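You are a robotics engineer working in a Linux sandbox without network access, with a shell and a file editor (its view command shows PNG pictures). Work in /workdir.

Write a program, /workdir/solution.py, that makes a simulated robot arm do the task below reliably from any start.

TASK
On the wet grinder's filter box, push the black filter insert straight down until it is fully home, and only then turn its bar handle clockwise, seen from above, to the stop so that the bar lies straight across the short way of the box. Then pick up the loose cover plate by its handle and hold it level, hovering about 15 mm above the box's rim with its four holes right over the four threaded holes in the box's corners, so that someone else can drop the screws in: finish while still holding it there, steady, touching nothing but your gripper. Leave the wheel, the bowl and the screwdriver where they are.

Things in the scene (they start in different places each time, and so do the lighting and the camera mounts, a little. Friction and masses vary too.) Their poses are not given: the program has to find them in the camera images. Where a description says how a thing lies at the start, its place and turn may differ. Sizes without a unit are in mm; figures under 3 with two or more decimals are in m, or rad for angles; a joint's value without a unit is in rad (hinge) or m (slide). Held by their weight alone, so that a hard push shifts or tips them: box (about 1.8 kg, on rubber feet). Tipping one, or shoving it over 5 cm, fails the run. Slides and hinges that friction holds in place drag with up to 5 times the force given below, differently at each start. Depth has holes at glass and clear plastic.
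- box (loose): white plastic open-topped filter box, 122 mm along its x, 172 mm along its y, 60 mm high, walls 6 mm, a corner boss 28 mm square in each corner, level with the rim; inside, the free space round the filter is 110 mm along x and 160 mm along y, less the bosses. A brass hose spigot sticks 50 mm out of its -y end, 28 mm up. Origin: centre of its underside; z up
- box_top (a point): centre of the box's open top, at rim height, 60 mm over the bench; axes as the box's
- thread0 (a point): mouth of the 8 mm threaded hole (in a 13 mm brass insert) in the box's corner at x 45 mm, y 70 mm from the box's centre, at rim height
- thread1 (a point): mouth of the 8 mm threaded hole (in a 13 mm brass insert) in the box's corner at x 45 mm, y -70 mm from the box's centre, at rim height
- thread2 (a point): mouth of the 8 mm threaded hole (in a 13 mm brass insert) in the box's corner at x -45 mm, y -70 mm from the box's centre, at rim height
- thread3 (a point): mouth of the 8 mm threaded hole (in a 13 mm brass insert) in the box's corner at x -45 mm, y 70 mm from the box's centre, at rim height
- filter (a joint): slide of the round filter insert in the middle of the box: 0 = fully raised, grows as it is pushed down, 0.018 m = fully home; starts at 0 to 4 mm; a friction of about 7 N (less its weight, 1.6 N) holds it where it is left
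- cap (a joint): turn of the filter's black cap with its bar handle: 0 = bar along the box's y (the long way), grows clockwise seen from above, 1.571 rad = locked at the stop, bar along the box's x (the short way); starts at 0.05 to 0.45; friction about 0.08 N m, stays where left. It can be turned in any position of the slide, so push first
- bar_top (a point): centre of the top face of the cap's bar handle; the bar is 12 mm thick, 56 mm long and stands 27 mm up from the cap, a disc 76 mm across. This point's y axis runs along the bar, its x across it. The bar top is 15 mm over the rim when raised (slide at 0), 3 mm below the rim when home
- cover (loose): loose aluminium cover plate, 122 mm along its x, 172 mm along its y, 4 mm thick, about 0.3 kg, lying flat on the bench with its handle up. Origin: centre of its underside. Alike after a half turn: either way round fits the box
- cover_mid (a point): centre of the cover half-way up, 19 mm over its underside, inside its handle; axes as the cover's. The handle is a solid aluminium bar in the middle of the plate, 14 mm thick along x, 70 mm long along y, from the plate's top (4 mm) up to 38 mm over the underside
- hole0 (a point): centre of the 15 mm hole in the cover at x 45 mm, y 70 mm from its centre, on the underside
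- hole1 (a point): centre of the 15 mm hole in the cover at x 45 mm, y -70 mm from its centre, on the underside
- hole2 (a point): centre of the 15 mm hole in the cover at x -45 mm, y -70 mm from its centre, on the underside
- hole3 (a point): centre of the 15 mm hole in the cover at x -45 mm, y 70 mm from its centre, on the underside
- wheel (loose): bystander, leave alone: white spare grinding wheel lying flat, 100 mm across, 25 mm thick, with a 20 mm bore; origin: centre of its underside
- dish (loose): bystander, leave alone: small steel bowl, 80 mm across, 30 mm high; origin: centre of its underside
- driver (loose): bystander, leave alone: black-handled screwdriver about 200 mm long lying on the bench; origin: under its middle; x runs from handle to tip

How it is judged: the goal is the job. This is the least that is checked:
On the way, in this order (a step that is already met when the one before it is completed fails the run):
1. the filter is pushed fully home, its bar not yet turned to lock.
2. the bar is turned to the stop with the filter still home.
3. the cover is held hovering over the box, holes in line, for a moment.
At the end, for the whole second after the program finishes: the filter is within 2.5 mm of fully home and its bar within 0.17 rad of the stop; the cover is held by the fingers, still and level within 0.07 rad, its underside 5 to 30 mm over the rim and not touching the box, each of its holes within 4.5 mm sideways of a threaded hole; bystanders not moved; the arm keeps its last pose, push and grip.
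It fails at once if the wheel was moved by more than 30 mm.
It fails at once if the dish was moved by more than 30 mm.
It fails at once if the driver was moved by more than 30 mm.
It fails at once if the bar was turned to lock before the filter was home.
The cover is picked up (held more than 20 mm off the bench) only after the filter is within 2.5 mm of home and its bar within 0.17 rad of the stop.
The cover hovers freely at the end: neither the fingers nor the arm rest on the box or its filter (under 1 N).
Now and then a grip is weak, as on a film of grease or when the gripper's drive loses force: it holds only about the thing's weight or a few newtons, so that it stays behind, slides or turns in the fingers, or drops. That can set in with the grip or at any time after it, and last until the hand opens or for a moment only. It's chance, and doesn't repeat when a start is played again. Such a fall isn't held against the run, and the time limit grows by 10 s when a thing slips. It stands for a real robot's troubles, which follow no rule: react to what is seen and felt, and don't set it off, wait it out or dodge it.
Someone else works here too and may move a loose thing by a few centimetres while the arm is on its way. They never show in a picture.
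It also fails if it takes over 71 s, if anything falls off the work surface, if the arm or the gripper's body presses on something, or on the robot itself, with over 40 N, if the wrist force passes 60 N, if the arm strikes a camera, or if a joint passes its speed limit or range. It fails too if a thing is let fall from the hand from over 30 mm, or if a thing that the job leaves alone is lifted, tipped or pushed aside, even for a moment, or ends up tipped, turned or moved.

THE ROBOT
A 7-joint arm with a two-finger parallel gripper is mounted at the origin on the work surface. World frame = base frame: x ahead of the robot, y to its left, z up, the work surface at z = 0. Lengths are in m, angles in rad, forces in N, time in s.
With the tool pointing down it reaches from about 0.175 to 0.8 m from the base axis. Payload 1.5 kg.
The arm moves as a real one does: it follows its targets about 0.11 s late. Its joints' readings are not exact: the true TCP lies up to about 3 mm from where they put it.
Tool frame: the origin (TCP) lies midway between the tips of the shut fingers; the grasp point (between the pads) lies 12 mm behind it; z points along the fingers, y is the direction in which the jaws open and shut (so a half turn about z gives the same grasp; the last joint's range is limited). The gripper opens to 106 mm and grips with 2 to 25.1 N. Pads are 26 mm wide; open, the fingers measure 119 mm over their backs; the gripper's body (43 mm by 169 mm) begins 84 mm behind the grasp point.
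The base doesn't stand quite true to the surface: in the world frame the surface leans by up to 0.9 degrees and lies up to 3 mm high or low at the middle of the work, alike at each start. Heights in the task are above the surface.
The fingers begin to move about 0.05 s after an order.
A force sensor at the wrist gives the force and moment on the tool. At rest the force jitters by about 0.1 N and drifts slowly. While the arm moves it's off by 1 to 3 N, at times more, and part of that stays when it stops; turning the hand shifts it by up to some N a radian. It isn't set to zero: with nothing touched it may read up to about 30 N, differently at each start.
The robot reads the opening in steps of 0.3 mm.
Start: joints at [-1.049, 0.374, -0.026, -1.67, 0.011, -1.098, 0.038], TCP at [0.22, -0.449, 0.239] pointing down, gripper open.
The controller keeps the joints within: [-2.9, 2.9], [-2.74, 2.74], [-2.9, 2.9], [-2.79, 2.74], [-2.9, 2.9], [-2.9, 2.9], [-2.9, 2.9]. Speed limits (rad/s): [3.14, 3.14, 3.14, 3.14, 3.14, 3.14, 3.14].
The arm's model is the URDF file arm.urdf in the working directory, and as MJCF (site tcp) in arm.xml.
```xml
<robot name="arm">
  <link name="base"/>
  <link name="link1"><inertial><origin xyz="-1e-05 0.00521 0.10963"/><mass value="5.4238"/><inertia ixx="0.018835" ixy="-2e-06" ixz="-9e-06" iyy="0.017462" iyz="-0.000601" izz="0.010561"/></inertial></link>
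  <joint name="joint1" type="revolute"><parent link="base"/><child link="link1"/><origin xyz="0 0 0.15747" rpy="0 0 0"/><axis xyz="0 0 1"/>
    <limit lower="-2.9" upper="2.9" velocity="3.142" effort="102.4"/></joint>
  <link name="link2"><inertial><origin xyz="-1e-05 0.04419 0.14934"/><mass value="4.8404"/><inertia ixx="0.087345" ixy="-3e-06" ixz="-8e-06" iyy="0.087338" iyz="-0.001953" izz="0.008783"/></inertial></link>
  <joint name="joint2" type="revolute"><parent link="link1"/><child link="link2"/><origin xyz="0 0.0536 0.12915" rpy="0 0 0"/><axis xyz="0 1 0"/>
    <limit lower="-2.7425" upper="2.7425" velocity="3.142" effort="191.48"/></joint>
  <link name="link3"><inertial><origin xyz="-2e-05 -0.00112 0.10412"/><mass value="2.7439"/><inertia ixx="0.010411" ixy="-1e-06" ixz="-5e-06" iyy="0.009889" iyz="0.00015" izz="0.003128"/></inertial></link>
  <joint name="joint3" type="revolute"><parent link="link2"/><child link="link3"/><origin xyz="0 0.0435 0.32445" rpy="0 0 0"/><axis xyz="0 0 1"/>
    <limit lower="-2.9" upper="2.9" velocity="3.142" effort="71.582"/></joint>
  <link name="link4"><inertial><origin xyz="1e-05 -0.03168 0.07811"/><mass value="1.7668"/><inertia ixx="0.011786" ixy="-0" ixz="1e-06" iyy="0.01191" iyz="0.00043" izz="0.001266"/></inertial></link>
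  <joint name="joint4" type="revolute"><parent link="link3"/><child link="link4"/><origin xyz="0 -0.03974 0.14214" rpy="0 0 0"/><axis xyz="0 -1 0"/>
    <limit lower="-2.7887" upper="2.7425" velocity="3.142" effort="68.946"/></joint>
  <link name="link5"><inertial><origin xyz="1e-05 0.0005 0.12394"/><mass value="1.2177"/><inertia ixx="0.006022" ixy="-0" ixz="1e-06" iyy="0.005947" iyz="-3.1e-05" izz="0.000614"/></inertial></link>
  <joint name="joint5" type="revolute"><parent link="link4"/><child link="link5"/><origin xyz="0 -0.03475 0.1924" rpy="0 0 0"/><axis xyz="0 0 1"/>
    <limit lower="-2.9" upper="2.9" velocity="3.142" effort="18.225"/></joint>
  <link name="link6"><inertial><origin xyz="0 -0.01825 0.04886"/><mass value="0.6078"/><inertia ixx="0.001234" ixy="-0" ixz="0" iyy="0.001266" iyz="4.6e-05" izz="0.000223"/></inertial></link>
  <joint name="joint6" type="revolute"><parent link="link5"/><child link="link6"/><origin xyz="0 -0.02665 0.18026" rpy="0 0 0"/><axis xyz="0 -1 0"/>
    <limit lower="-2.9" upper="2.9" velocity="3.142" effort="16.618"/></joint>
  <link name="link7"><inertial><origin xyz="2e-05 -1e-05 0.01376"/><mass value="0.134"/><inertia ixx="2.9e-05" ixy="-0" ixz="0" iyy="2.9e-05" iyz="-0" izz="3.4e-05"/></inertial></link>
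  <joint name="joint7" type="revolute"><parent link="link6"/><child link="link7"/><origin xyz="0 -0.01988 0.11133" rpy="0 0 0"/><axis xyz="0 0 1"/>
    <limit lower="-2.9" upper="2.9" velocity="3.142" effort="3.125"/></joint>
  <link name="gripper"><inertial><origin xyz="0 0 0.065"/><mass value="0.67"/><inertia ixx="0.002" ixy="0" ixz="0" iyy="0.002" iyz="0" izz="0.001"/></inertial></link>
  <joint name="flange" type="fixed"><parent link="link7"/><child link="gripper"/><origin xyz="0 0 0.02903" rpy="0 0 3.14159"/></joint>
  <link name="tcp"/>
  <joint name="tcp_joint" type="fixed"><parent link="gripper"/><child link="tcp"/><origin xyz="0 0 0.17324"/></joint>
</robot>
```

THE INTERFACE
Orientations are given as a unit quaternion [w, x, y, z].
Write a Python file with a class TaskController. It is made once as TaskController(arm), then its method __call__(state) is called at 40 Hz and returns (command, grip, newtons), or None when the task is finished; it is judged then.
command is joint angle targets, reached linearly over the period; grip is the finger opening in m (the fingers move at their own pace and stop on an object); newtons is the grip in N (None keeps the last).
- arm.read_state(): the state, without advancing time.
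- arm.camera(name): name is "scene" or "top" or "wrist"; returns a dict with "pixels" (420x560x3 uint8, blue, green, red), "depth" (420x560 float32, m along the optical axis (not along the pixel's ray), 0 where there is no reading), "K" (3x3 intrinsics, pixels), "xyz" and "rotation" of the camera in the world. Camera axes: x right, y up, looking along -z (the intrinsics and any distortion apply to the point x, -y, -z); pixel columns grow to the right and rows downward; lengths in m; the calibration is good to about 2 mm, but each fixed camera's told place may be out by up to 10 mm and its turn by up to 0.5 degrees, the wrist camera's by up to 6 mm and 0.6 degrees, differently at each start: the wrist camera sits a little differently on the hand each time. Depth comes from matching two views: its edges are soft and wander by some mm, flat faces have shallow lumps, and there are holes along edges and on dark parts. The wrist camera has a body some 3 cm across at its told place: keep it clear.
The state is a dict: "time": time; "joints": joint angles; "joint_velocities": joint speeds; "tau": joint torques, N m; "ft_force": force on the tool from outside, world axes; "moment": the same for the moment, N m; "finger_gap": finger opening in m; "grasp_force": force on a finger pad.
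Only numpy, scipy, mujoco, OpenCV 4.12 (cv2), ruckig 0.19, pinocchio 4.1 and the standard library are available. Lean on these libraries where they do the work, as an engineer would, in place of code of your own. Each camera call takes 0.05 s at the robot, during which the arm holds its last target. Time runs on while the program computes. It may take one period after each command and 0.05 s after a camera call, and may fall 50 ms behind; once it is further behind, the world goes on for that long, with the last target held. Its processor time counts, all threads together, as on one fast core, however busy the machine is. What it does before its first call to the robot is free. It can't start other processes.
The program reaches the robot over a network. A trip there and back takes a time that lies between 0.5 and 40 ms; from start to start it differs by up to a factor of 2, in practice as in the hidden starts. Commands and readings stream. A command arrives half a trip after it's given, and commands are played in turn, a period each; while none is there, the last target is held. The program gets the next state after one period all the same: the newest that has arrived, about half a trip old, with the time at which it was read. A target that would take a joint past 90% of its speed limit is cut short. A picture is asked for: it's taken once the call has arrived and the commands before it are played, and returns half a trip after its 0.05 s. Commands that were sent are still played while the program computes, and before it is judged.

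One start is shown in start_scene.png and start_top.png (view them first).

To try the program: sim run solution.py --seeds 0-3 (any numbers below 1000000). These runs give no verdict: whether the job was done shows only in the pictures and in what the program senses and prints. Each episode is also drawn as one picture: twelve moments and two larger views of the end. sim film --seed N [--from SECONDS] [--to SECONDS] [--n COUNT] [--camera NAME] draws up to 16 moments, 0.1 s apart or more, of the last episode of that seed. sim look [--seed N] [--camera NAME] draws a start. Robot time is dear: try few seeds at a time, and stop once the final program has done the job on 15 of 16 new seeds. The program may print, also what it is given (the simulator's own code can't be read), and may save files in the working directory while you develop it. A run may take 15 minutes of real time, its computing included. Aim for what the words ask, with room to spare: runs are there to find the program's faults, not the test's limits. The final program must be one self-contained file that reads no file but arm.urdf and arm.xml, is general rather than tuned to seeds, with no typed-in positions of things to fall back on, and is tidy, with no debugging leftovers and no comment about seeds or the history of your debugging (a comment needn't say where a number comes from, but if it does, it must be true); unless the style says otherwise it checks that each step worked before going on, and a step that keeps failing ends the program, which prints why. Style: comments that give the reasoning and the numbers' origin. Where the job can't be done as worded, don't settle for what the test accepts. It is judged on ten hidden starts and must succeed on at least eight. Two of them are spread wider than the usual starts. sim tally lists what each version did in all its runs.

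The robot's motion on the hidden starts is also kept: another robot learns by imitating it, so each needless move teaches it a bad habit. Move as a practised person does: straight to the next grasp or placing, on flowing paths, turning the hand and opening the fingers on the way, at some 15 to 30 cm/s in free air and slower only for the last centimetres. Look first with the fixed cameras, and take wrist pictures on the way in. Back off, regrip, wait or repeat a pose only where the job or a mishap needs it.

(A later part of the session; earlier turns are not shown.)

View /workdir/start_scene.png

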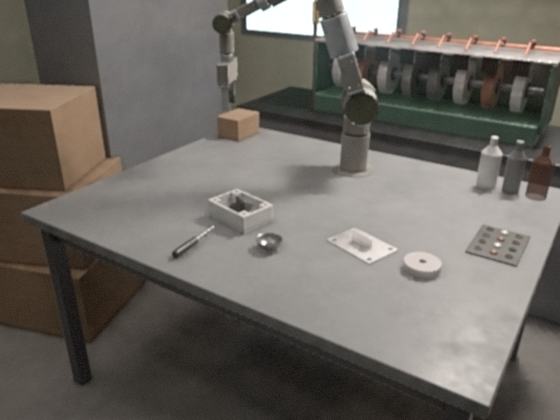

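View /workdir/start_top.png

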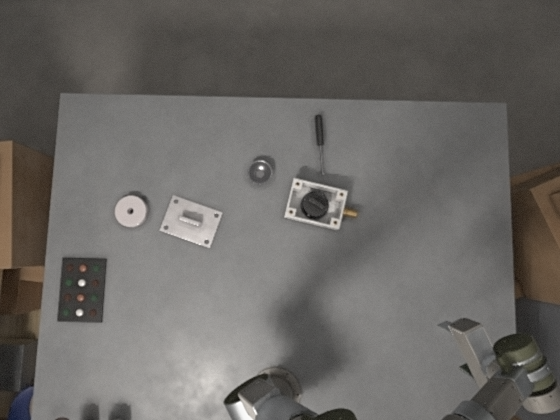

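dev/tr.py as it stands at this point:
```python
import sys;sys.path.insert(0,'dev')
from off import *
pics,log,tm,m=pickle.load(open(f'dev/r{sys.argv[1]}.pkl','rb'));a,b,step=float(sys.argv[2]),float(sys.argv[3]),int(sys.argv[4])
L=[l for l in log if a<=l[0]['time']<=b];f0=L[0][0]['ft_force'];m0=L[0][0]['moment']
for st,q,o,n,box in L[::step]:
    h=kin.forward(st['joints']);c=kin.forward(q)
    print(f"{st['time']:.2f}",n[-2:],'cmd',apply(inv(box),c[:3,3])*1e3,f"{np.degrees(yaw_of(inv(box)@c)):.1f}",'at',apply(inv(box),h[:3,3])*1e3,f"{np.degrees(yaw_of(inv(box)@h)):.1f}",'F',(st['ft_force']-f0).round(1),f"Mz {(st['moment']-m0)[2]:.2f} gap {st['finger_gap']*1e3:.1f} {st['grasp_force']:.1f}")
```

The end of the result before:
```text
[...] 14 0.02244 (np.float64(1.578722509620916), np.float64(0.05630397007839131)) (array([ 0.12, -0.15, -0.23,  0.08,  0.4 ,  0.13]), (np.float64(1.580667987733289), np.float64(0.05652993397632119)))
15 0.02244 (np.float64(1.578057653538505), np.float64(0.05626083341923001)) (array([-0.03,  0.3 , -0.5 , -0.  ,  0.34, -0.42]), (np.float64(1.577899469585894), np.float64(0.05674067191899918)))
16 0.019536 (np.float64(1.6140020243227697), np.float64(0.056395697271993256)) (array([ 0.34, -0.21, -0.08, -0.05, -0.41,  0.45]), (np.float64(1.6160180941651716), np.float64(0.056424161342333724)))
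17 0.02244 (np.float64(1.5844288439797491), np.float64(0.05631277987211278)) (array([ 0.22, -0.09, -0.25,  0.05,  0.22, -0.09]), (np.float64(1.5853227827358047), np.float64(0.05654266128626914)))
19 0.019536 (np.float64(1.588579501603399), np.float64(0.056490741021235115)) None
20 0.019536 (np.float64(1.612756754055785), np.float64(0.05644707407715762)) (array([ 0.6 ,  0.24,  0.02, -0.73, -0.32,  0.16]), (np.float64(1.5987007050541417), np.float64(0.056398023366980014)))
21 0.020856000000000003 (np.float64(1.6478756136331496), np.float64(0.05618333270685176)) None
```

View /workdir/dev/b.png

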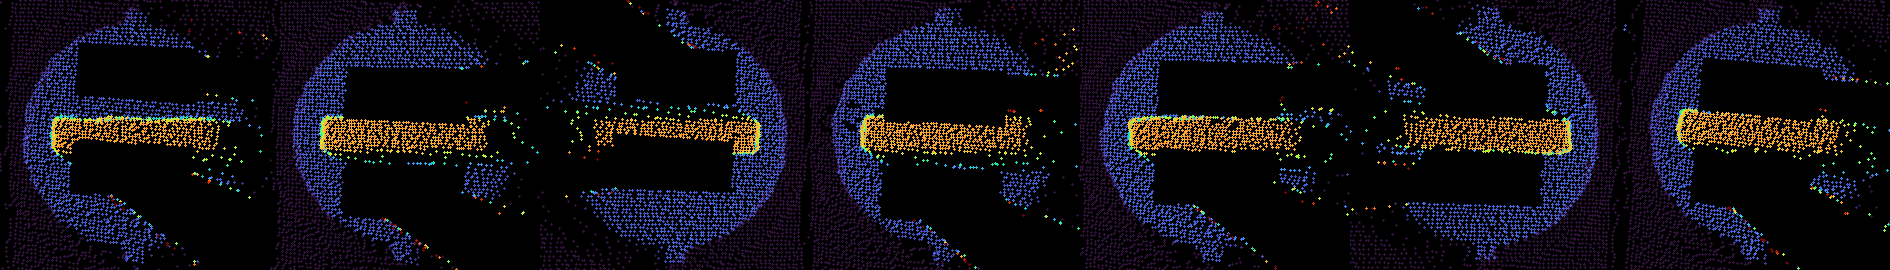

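```bash
cd /workdir; python3 dev/tr.py 21 5.3 7.9 2 | cut -c1-190; python3 dev/tr.py 20 5.9 6.8 1 | cut -c1-190
```

```text
5.31 ['push_home', 'until'] cmd [ 0.    0.   26.29] -110.6 at [-0.01 -0.12 28.73] -110.6 F [0. 0. 0.] Mz 0.00 gap 30.1 10.9
5.36 ['push_home', 'until'] cmd [ 0.    0.   27.95] -110.6 at [-0.   -0.12 28.73] -110.6 F [-0.1 -0.1 -0.2] Mz 0.01 gap 30.1 10.9
5.41 ['push_home', 'until'] cmd [ 0.    0.   29.18] -110.6 at [ 0.   -0.11 28.75] -110.6 F [ 0.6 -0.1 -1.9] Mz 0.01 gap 30.1 10.0
5.46 ['turn_to_stop', 'grip'] cmd [ 0.    0.   29.59] -110.6 at [ 0.03 -0.09 28.84] -110.6 F [ 2.   0.4 -8.3] Mz 0.00 gap 30.1 6.8
5.51 ['turn_to_stop', 'grip'] cmd [ 0.    0.   29.61] -110.6 at [ 0.06 -0.06 28.93] -110.6 F [  3.9   0.7 -14.7] Mz 0.00 gap 30.1 3.6
5.56 ['turn_to_stop', 'grip'] cmd [-0.   -0.   29.61] -110.6 at [ 0.97 -0.7  29.  ] -110.6 F [  4.    2.7 -18.5] Mz 0.03 gap 25.1 1.7
5.61 ['turn_to_stop', 'grip'] cmd [ 0.    0.   29.61] -110.6 at [ 1.38 -1.35 29.  ] -110.5 F [  4.    3.2 -19.1] Mz -0.01 gap 16.4 1.6
5.66 ['lock_filter', 'turn_to_stop'] cmd [-0.    0.   29.61] -110.6 at [-0.31 -0.71 29.05] -110.7 F [  6.1   2.5 -22.6] Mz -0.02 gap 11.9 25.3
5.71 ['lock_filter', 'turn_to_stop'] cmd [-0.    0.   29.61] -110.8 at [-0.26 -0.72 29.05] -110.6 F [  7.7   0.7 -22.6] Mz -0.06 gap 11.9 25.4
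5.76 ['lock_filter', 'turn_to_stop'] cmd [-0.    0.   29.61] -111.4 at [-0.29 -0.7  29.04] -110.6 F [  6.9   1.9 -21.7] Mz -0.05 gap 11.9 25.4
5.81 ['lock_filter', 'turn_to_stop'] cmd [-0.    0.   29.61] -112.5 at [-0.31 -0.68 29.05] -110.7 F [  6.8   2.6 -22. ] Mz 0.00 gap 11.9 25.4
5.86 ['lock_filter', 'turn_to_stop'] cmd [-0.    0.   29.61] -114.2 at [-0.26 -0.7  29.06] -110.8 F [  7.8   1.4 -23.6] Mz 0.11 gap 11.9 25.4
5.91 ['lock_filter', 'turn_to_stop'] cmd [-0.    0.   29.61] -116.4 at [-0.31 -0.67 29.06] -111.2 F [  7.1   2.7 -23.6] Mz 0.36 gap 11.9 25.4
5.96 ['lock_filter', 'turn_to_stop'] cmd [-0.    0.   29.61] -119.2 at [-0.29 -0.69 29.07] -112.2 F [  8.5   1.6 -25.2] Mz 0.36 gap 11.9 25.4
6.01 ['lock_filter', 'turn_to_stop'] cmd [-0.    0.   29.61] -122.6 at [-0.37 -0.64 29.07] -113.9 F [  7.4   3.1 -24.3] Mz 0.35 gap 11.9 25.4
6.06 ['lock_filter', 'turn_to_stop'] cmd [-0.    0.   29.61] -126.3 at [-0.39 -0.64 29.07] -116.1 F [  8.2   1.9 -24.6] Mz 0.35 gap 11.9 25.3
6.11 ['lock_filter', 'turn_to_stop'] cmd [-0.    0.   29.61] -130.3 at [-0.47 -0.59 29.07] -118.8 F [  7.7   2.3 -24.4] Mz 0.36 gap 11.9 25.3
6.16 ['lock_filter', 'turn_to_stop'] cmd [-0.    0.   29.61] -134.3 at [-0.53 -0.56 29.07] -122.0 F [  8.3   1.8 -24.4] Mz 0.35 gap 11.9 25.3
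6.21 ['lock_filter', 'turn_to_stop'] cmd [-0.    0.   29.61] -138.3 at [-0.61 -0.5  29.08] -125.6 F [  8.4   2.1 -24.5] Mz 0.35 gap 11.9 25.3
6.26 ['lock_filter', 'turn_to_stop'] cmd [-0.    0.   29.61] -142.3 at [-0.69 -0.44 29.07] -129.5 F [  9.    2.1 -24.3] Mz 0.33 gap 11.9 25.3
6.31 ['lock_filter', 'turn_to_stop'] cmd [-0.    0.   29.61] -146.3 at [-0.76 -0.38 29.08] -133.4 F [  8.9   1.5 -24.4] Mz 0.33 gap 11.9 25.3
6.36 ['lock_filter', 'turn_to_stop'] cmd [-0.    0.   29.61] -150.3 at [-0.84 -0.29 29.08] -137.3 F [  8.8   2.2 -24.9] Mz 0.33 gap 11.9 25.2
6.41 ['lock_filter', 'turn_to_stop'] cmd [-0.    0.   29.61] -154.3 at [-0.9  -0.22 29.08] -141.3 F [  9.4   0.9 -25.2] Mz 0.32 gap 11.9 25.2
6.46 ['lock_filter', 'turn_to_stop'] cmd [-0.    0.   29.61] -158.3 at [-0.97 -0.13 29.08] -145.3 F [  9.3   1.1 -25.2] Mz 0.31 gap 11.9 25.2
6.51 ['lock_filter', 'turn_to_stop'] cmd [-0.    0.   29.61] -162.3 at [-1.02 -0.04 29.08] -149.3 F [  9.3   1.3 -25.5] Mz 0.30 gap 11.9 25.2
6.56 ['lock_filter', 'turn_to_stop'] cmd [-0.    0.   29.61] -166.2 at [-1.08  0.05 29.08] -153.4 F [  8.5   1.8 -24.9] Mz 0.29 gap 11.9 25.2
6.61 ['lock_filter', 'turn_to_stop'] cmd [-0.    0.   29.61] -169.8 at [-1.12  0.14 29.07] -157.4 F [  9.2   1.6 -24.9] Mz 0.28 gap 11.9 25.2
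6.66 ['lock_filter', 'turn_to_stop'] cmd [-0.    0.   29.61] -172.9 at [-1.16  0.24 29.07] -161.3 F [  9.1   0.9 -24.8] Mz 0.26 gap 11.9 25.2
6.71 ['lock_filter', 'turn_to_stop'] cmd [-0.    0.   29.61] -175.4 at [-1.19  0.34 29.07] -165.1 F [  9.2   0.7 -24.4] Mz 0.25 gap 11.9 25.2
6.76 ['lock_filter', 'turn_to_stop'] cmd [-0.    0.   29.61] -177.3 at [-1.21  0.43 29.07] -168.6 F [  8.6   0.9 -24.9] Mz 0.26 gap 11.9 25.2
6.81 ['lock_filter', 'turn_to_stop'] cmd [-0.    0.   29.61] -178.7 at [-1.23  0.51 29.07] -171.6 F [  8.9   1.  -24.9] Mz 0.25 gap 11.9 25.2
6.86 ['lock_filter', 'turn_to_stop'] cmd [-0.    0.   29.61] -179.5 at [-1.23  0.57 29.07] -174.2 F [  8.8   0.8 -24.7] Mz 0.23 gap 11.9 25.2
6.91 ['lock_filter', 'turn_to_stop'] cmd [-0.    0.   29.61] -179.9 at [-1.24  0.62 29.07] -176.2 F [  9.2   1.  -24.3] Mz 0.21 gap 11.9 25.2
6.96 ['lock_filter', 'turn_to_stop'] cmd [-0.    0.   29.61] 180.0 at [-1.24  0.66 29.07] -177.6 F [  8.8   1.1 -24.5] Mz 0.20 gap 11.9 25.2
7.01 ['lock_filter', 'turn_to_stop'] cmd [-0.    0.   29.61] 179.8 at [-1.24  0.69 29.07] -178.5 F [  9.    0.7 -24.4] Mz 0.20 gap 11.9 25.2
7.06 ['lock_filter', 'turn_to_stop'] cmd [-0.    0.   29.61] 179.4 at [-1.24  0.71 29.07] -179.2 F [  9.    0.8 -24.6] Mz 0.18 gap 11.9 25.2
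7.11 ['lock_filter', 'turn_to_stop'] cmd [-0.    0.   29.61] 178.9 at [-1.24  0.72 29.08] -179.6 F [  9.6   0.8 -25.3] Mz 0.17 gap 11.9 25.2
7.16 ['lock_filter', 'turn_to_stop'] cmd [-0.    0.   29.61] 178.5 at [-1.23  0.73 29.09] -180.0 F [  9.8   0.5 -26.3] Mz 0.17 gap 11.9 25.2
7.21 ['lock_filter', 'turn_to_stop'] cmd [-0.    0.   29.61] 178.1 at [-1.11  0.74 29.1 ] 179.6 F [  9.7   0.7 -26.4] Mz 0.19 gap 11.9 25.2
7.26 ['lock_filter', 'turn_to_stop'] cmd [-0.    0.   29.61] 177.7 at [-0.6   0.74 29.09] 179.1 F [  9.2   1.  -26.3] Mz 0.19 gap 11.9 25.2
7.31 ['lock_filter', 'turn_to_stop'] cmd [-0.    0.   29.61] 177.2 at [-0.05  0.73 29.1 ] 178.6 F [  8.6   1.1 -26.4] Mz 0.16 gap 11.9 25.3
7.36 ['lock_filter', 'turn_to_stop'] cmd [-0.    0.   29.61] 176.8 at [ 0.21  0.71 29.1 ] 178.3 F [  8.5   1.2 -26.4] Mz 0.20 gap 11.9 25.2
7.41 ['lock_filter', 'turn_to_stop'] cmd [-0.    0.   29.61] 176.4 at [ 0.43  0.69 29.1 ] 177.9 F [  8.1   1.3 -26.5] Mz 0.24 gap 11.9 25.2
7.46 ['lock_filter', 'turn_to_stop'] cmd [-0.    0.   29.61] 175.9 at [ 0.71  0.64 29.1 ] 177.4 F [  7.8   1.4 -26.5] Mz 0.22 gap 11.9 25.2
7.51 ['lock_filter', 'turn_to_stop'] cmd [-0.    0.   29.61] 175.6 at [ 0.87  0.6  29.1 ] 176.9 F [  7.7   1.7 -26.6] Mz 0.24 gap 11.9 25.2
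7.56 ['lock_filter', 'turn_to_stop'] cmd [-0.    0.   29.61] 175.4 at [ 0.99  0.57 29.1 ] 176.5 F [  7.3   1.7 -26.5] Mz 0.28 gap 11.9 25.2
7.61 ['lock_filter', 'turn_to_stop'] cmd [-0.    0.   29.61] 175.4 at [ 1.1   0.53 29.1 ] 176.1 F [  7.2   1.8 -26.5] Mz 0.23 gap 11.9 25.3
7.66 ['lock_filter', 'let_go'] cmd [ 0.    0.   29.61] 175.4 at [ 1.16  0.51 29.11] 175.8 F [  7.1   1.8 -26.6] Mz 0.22 gap 11.9 25.3
7.71 ['lock_filter', 'let_go'] cmd [ 0.   -0.   29.61] 175.4 at [ 1.18  0.5  29.11] 175.6 F [  7.2   1.8 -26.8] Mz 0.24 gap 11.9 25.2
7.76 ['lock_filter', 'let_go'] cmd [ 0.    0.   29.61] 175.4 at [ 0.85  0.33 29.72] 174.9 F [  6.8   2.4 -22.5] Mz -0.18 gap 16.6 0.0
7.89 ['rise', 'until'] cmd [ 0.   -0.   29.71] 175.4 at [ 1.    0.19 29.95] 175.1 F [  6.8   2.  -22.3] Mz -0.18 gap 29.0 0.0
5.90 ['lock_filter', 'turn_to_stop'] cmd [-0.   -0.   30.45] 7.5 at [-0.33 -0.33 29.9 ] 19.6 F [0. 0. 0.] Mz 0.00 gap 11.9 25.7
5.92 ['lock_filter', 'turn_to_stop'] cmd [-0.   -0.   30.45] 6.1 at [-0.34 -0.31 29.9 ] 17.7 F [-0.7 -0.2  0.6] Mz -0.01 gap 11.9 25.7
5.95 ['lock_filter', 'turn_to_stop'] cmd [-0.   -0.   30.45] 4.9 at [-0.35 -0.29 29.9 ] 15.8 F [-0.8 -0.2  0.6] Mz -0.01 gap 11.9 25.7
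5.97 ['lock_filter', 'turn_to_stop'] cmd [-0.   -0.   30.45] 3.8 at [-0.36 -0.27 29.9 ] 14.0 F [-0.3 -0.3  0.7] Mz -0.01 gap 11.9 25.7
6.00 ['lock_filter', 'turn_to_stop'] cmd [-0.   -0.   30.45] 2.9 at [-0.36 -0.25 29.9 ] 12.2 F [-0.4 -0.4  0.8] Mz -0.01 gap 11.9 25.7
6.03 ['lock_filter', 'turn_to_stop'] cmd [-0.   -0.   30.45] 2.1 at [-0.36 -0.23 29.9 ] 10.6 F [-0.2 -0.4  1.4] Mz -0.03 gap 11.9 25.7
6.05 ['lock_filter', 'turn_to_stop'] cmd [-0.   -0.   30.45] 1.4 at [-0.37 -0.21 29.9 ] 9.0 F [ 0.  -0.7  1.2] Mz -0.03 gap 11.9 25.7
6.08 ['lock_filter', 'turn_to_stop'] cmd [-0.   -0.   30.45] 0.9 at [-0.37 -0.19 29.9 ] 7.6 F [ 0.1 -0.3  1.2] Mz -0.04 gap 11.9 25.7
6.10 ['lock_filter', 'turn_to_stop'] cmd [-0.   -0.   30.45] 0.5 at [-0.37 -0.18 29.9 ] 6.3 F [0.  0.3 0.8] Mz -0.03 gap 11.9 25.7
6.12 ['lock_filter', 'turn_to_stop'] cmd [-0.   -0.   30.45] 0.3 at [-0.38 -0.17 29.9 ] 5.2 F [-0.2 -0.   0.8] Mz -0.03 gap 11.9 25.7
6.15 ['lock_filter', 'turn_to_stop'] cmd [-0.   -0.   30.45] 0.1 at [-0.38 -0.16 29.9 ] 4.2 F [-0.2 -0.   0.6] Mz -0.05 gap 11.9 25.7
6.17 ['lock_filter', 'turn_to_stop'] cmd [-0.   -0.   30.45] 0.0 at [-0.38 -0.15 29.9 ] 3.3 F [0.3 0.2 0.8] Mz -0.05 gap 11.9 25.6
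6.20 ['lock_filter', 'turn_to_stop'] cmd [-0.   -0.   30.45] -0.0 at [-0.38 -0.14 29.9 ] 2.6 F [0.3 0.3 0.8] Mz -0.07 gap 11.9 25.6
6.22 ['lock_filter', 'turn_to_stop'] cmd [-0.   -0.   30.45] -0.1 at [-0.38 -0.13 29.9 ] 2.0 F [ 0.3 -0.1  0.8] Mz -0.05 gap 11.9 25.6
6.25 ['lock_filter', 'turn_to_stop'] cmd [-0.   -0.   30.45] -0.2 at [-0.38 -0.12 29.9 ] 1.5 F [0.1 0.1 0.9] Mz -0.06 gap 11.9 25.6
6.28 ['lock_filter', 'turn_to_stop'] cmd [-0.   -0.   30.45] -0.4 at [-0.38 -0.12 29.9 ] 1.1 F [-0.2  0.2  0.9] Mz -0.05 gap 11.9 25.6
6.30 ['lock_filter', 'turn_to_stop'] cmd [-0.   -0.   30.45] -0.6 at [-0.38 -0.12 29.9 ] 0.8 F [-0.3 -0.1  0.7] Mz -0.05 gap 11.9 25.6
6.33 ['lock_filter', 'turn_to_stop'] cmd [-0.   -0.   30.45] -0.8 at [-0.38 -0.11 29.9 ] 0.6 F [-0.4 -0.3  0.6] Mz -0.04 gap 11.9 25.6
6.35 ['lock_filter', 'turn_to_stop'] cmd [-0.   -0.   30.45] -1.1 at [-0.38 -0.11 29.91] 0.4 F [-0.4 -0.2  0.5] Mz -0.04 gap 11.9 25.6
6.38 ['lock_filter', 'turn_to_stop'] cmd [-0.   -0.   30.45] -1.3 at [-0.38 -0.1  29.91] 0.2 F [-0.2 -0.4  0.1] Mz -0.03 gap 11.9 25.6
6.40 ['lock_filter', 'turn_to_stop'] cmd [-0.   -0.   30.45] -1.5 at [-0.38 -0.1  29.91] -0.0 F [-0.1 -0.4 -0.2] Mz -0.06 gap 11.9 25.5
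6.42 ['lock_filter', 'turn_to_stop'] cmd [-0.   -0.   30.45] -1.7 at [-0.38 -0.1  29.91] -0.2 F [-0.2 -0.5 -0.4] Mz -0.05 gap 11.9 25.5
6.45 ['lock_filter', 'turn_to_stop'] cmd [-0.   -0.   30.45] -1.9 at [-0.38 -0.09 29.92] -0.4 F [ 0.1 -0.3 -0.7] Mz -0.03 gap 11.9 25.6
6.47 ['lock_filter', 'turn_to_stop'] cmd [-0.   -0.   30.45] -2.1 at [-0.38 -0.08 29.92] -0.5 F [ 0.  -0.5 -0.9] Mz 0.02 gap 11.9 25.8
6.50 ['lock_filter', 'let_go'] cmd [-0.   -0.   30.45] -2.1 at [-0.38 -0.08 29.93] -0.7 F [-0.  -0.8 -1.1] Mz 0.08 gap 11.9 25.9
6.53 ['lock_filter', 'let_go'] cmd [-0.    0.   30.45] -2.1 at [-0.38 -0.07 29.93] -0.8 F [ 0.1 -0.8 -1.4] Mz 0.14 gap 11.9 26.1
6.55 ['lock_filter', 'let_go'] cmd [-0.    0.   30.45] -2.1 at [-0.39 -0.01 29.93] -1.0 F [ 0.1 -0.7 -1.3] Mz 0.14 gap 11.9 26.1
6.58 ['lock_filter', 'let_go'] cmd [-0.   -0.   30.45] -2.1 at [-0.41  0.15 29.93] -1.3 F [-0.  -0.5 -1.2] Mz 0.11 gap 11.9 26.0
6.60 ['lock_filter', 'let_go'] cmd [-0.   -0.   30.45] -2.1 at [-0.34  0.45 29.97] -2.3 F [-0.2 -0.2  1.8] Mz -0.43 gap 12.7 0.9
6.62 ['lock_filter', 'let_go'] cmd [-0.    0.   30.45] -2.1 at [-0.54  0.71 30.3 ] -2.3 F [-1.   0.9  3.5] Mz -0.33 gap 15.6 0.0
6.65 ['rise', 'until'] cmd [-0.    0.   30.46] -2.1 at [-0.66  0.62 30.67] -2.4 F [-0.8  0.8  3.8] Mz -0.34 gap 19.5 0.0
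6.76 ['rise', 'until'] cmd [-0.    0.   30.55] -2.1 at [-0.54  0.67 30.76] -2.4 F [-0.7  1.1  3.3] Mz -0.35 gap 28.8 0.0
6.78 ['rise', 'until'] cmd [-0.   0.  30.8] -2.1 at [-0.57  0.74 30.74] -2.4 F [-0.9  1.   3.3] Mz -0.34 gap 29.3 0.0
```

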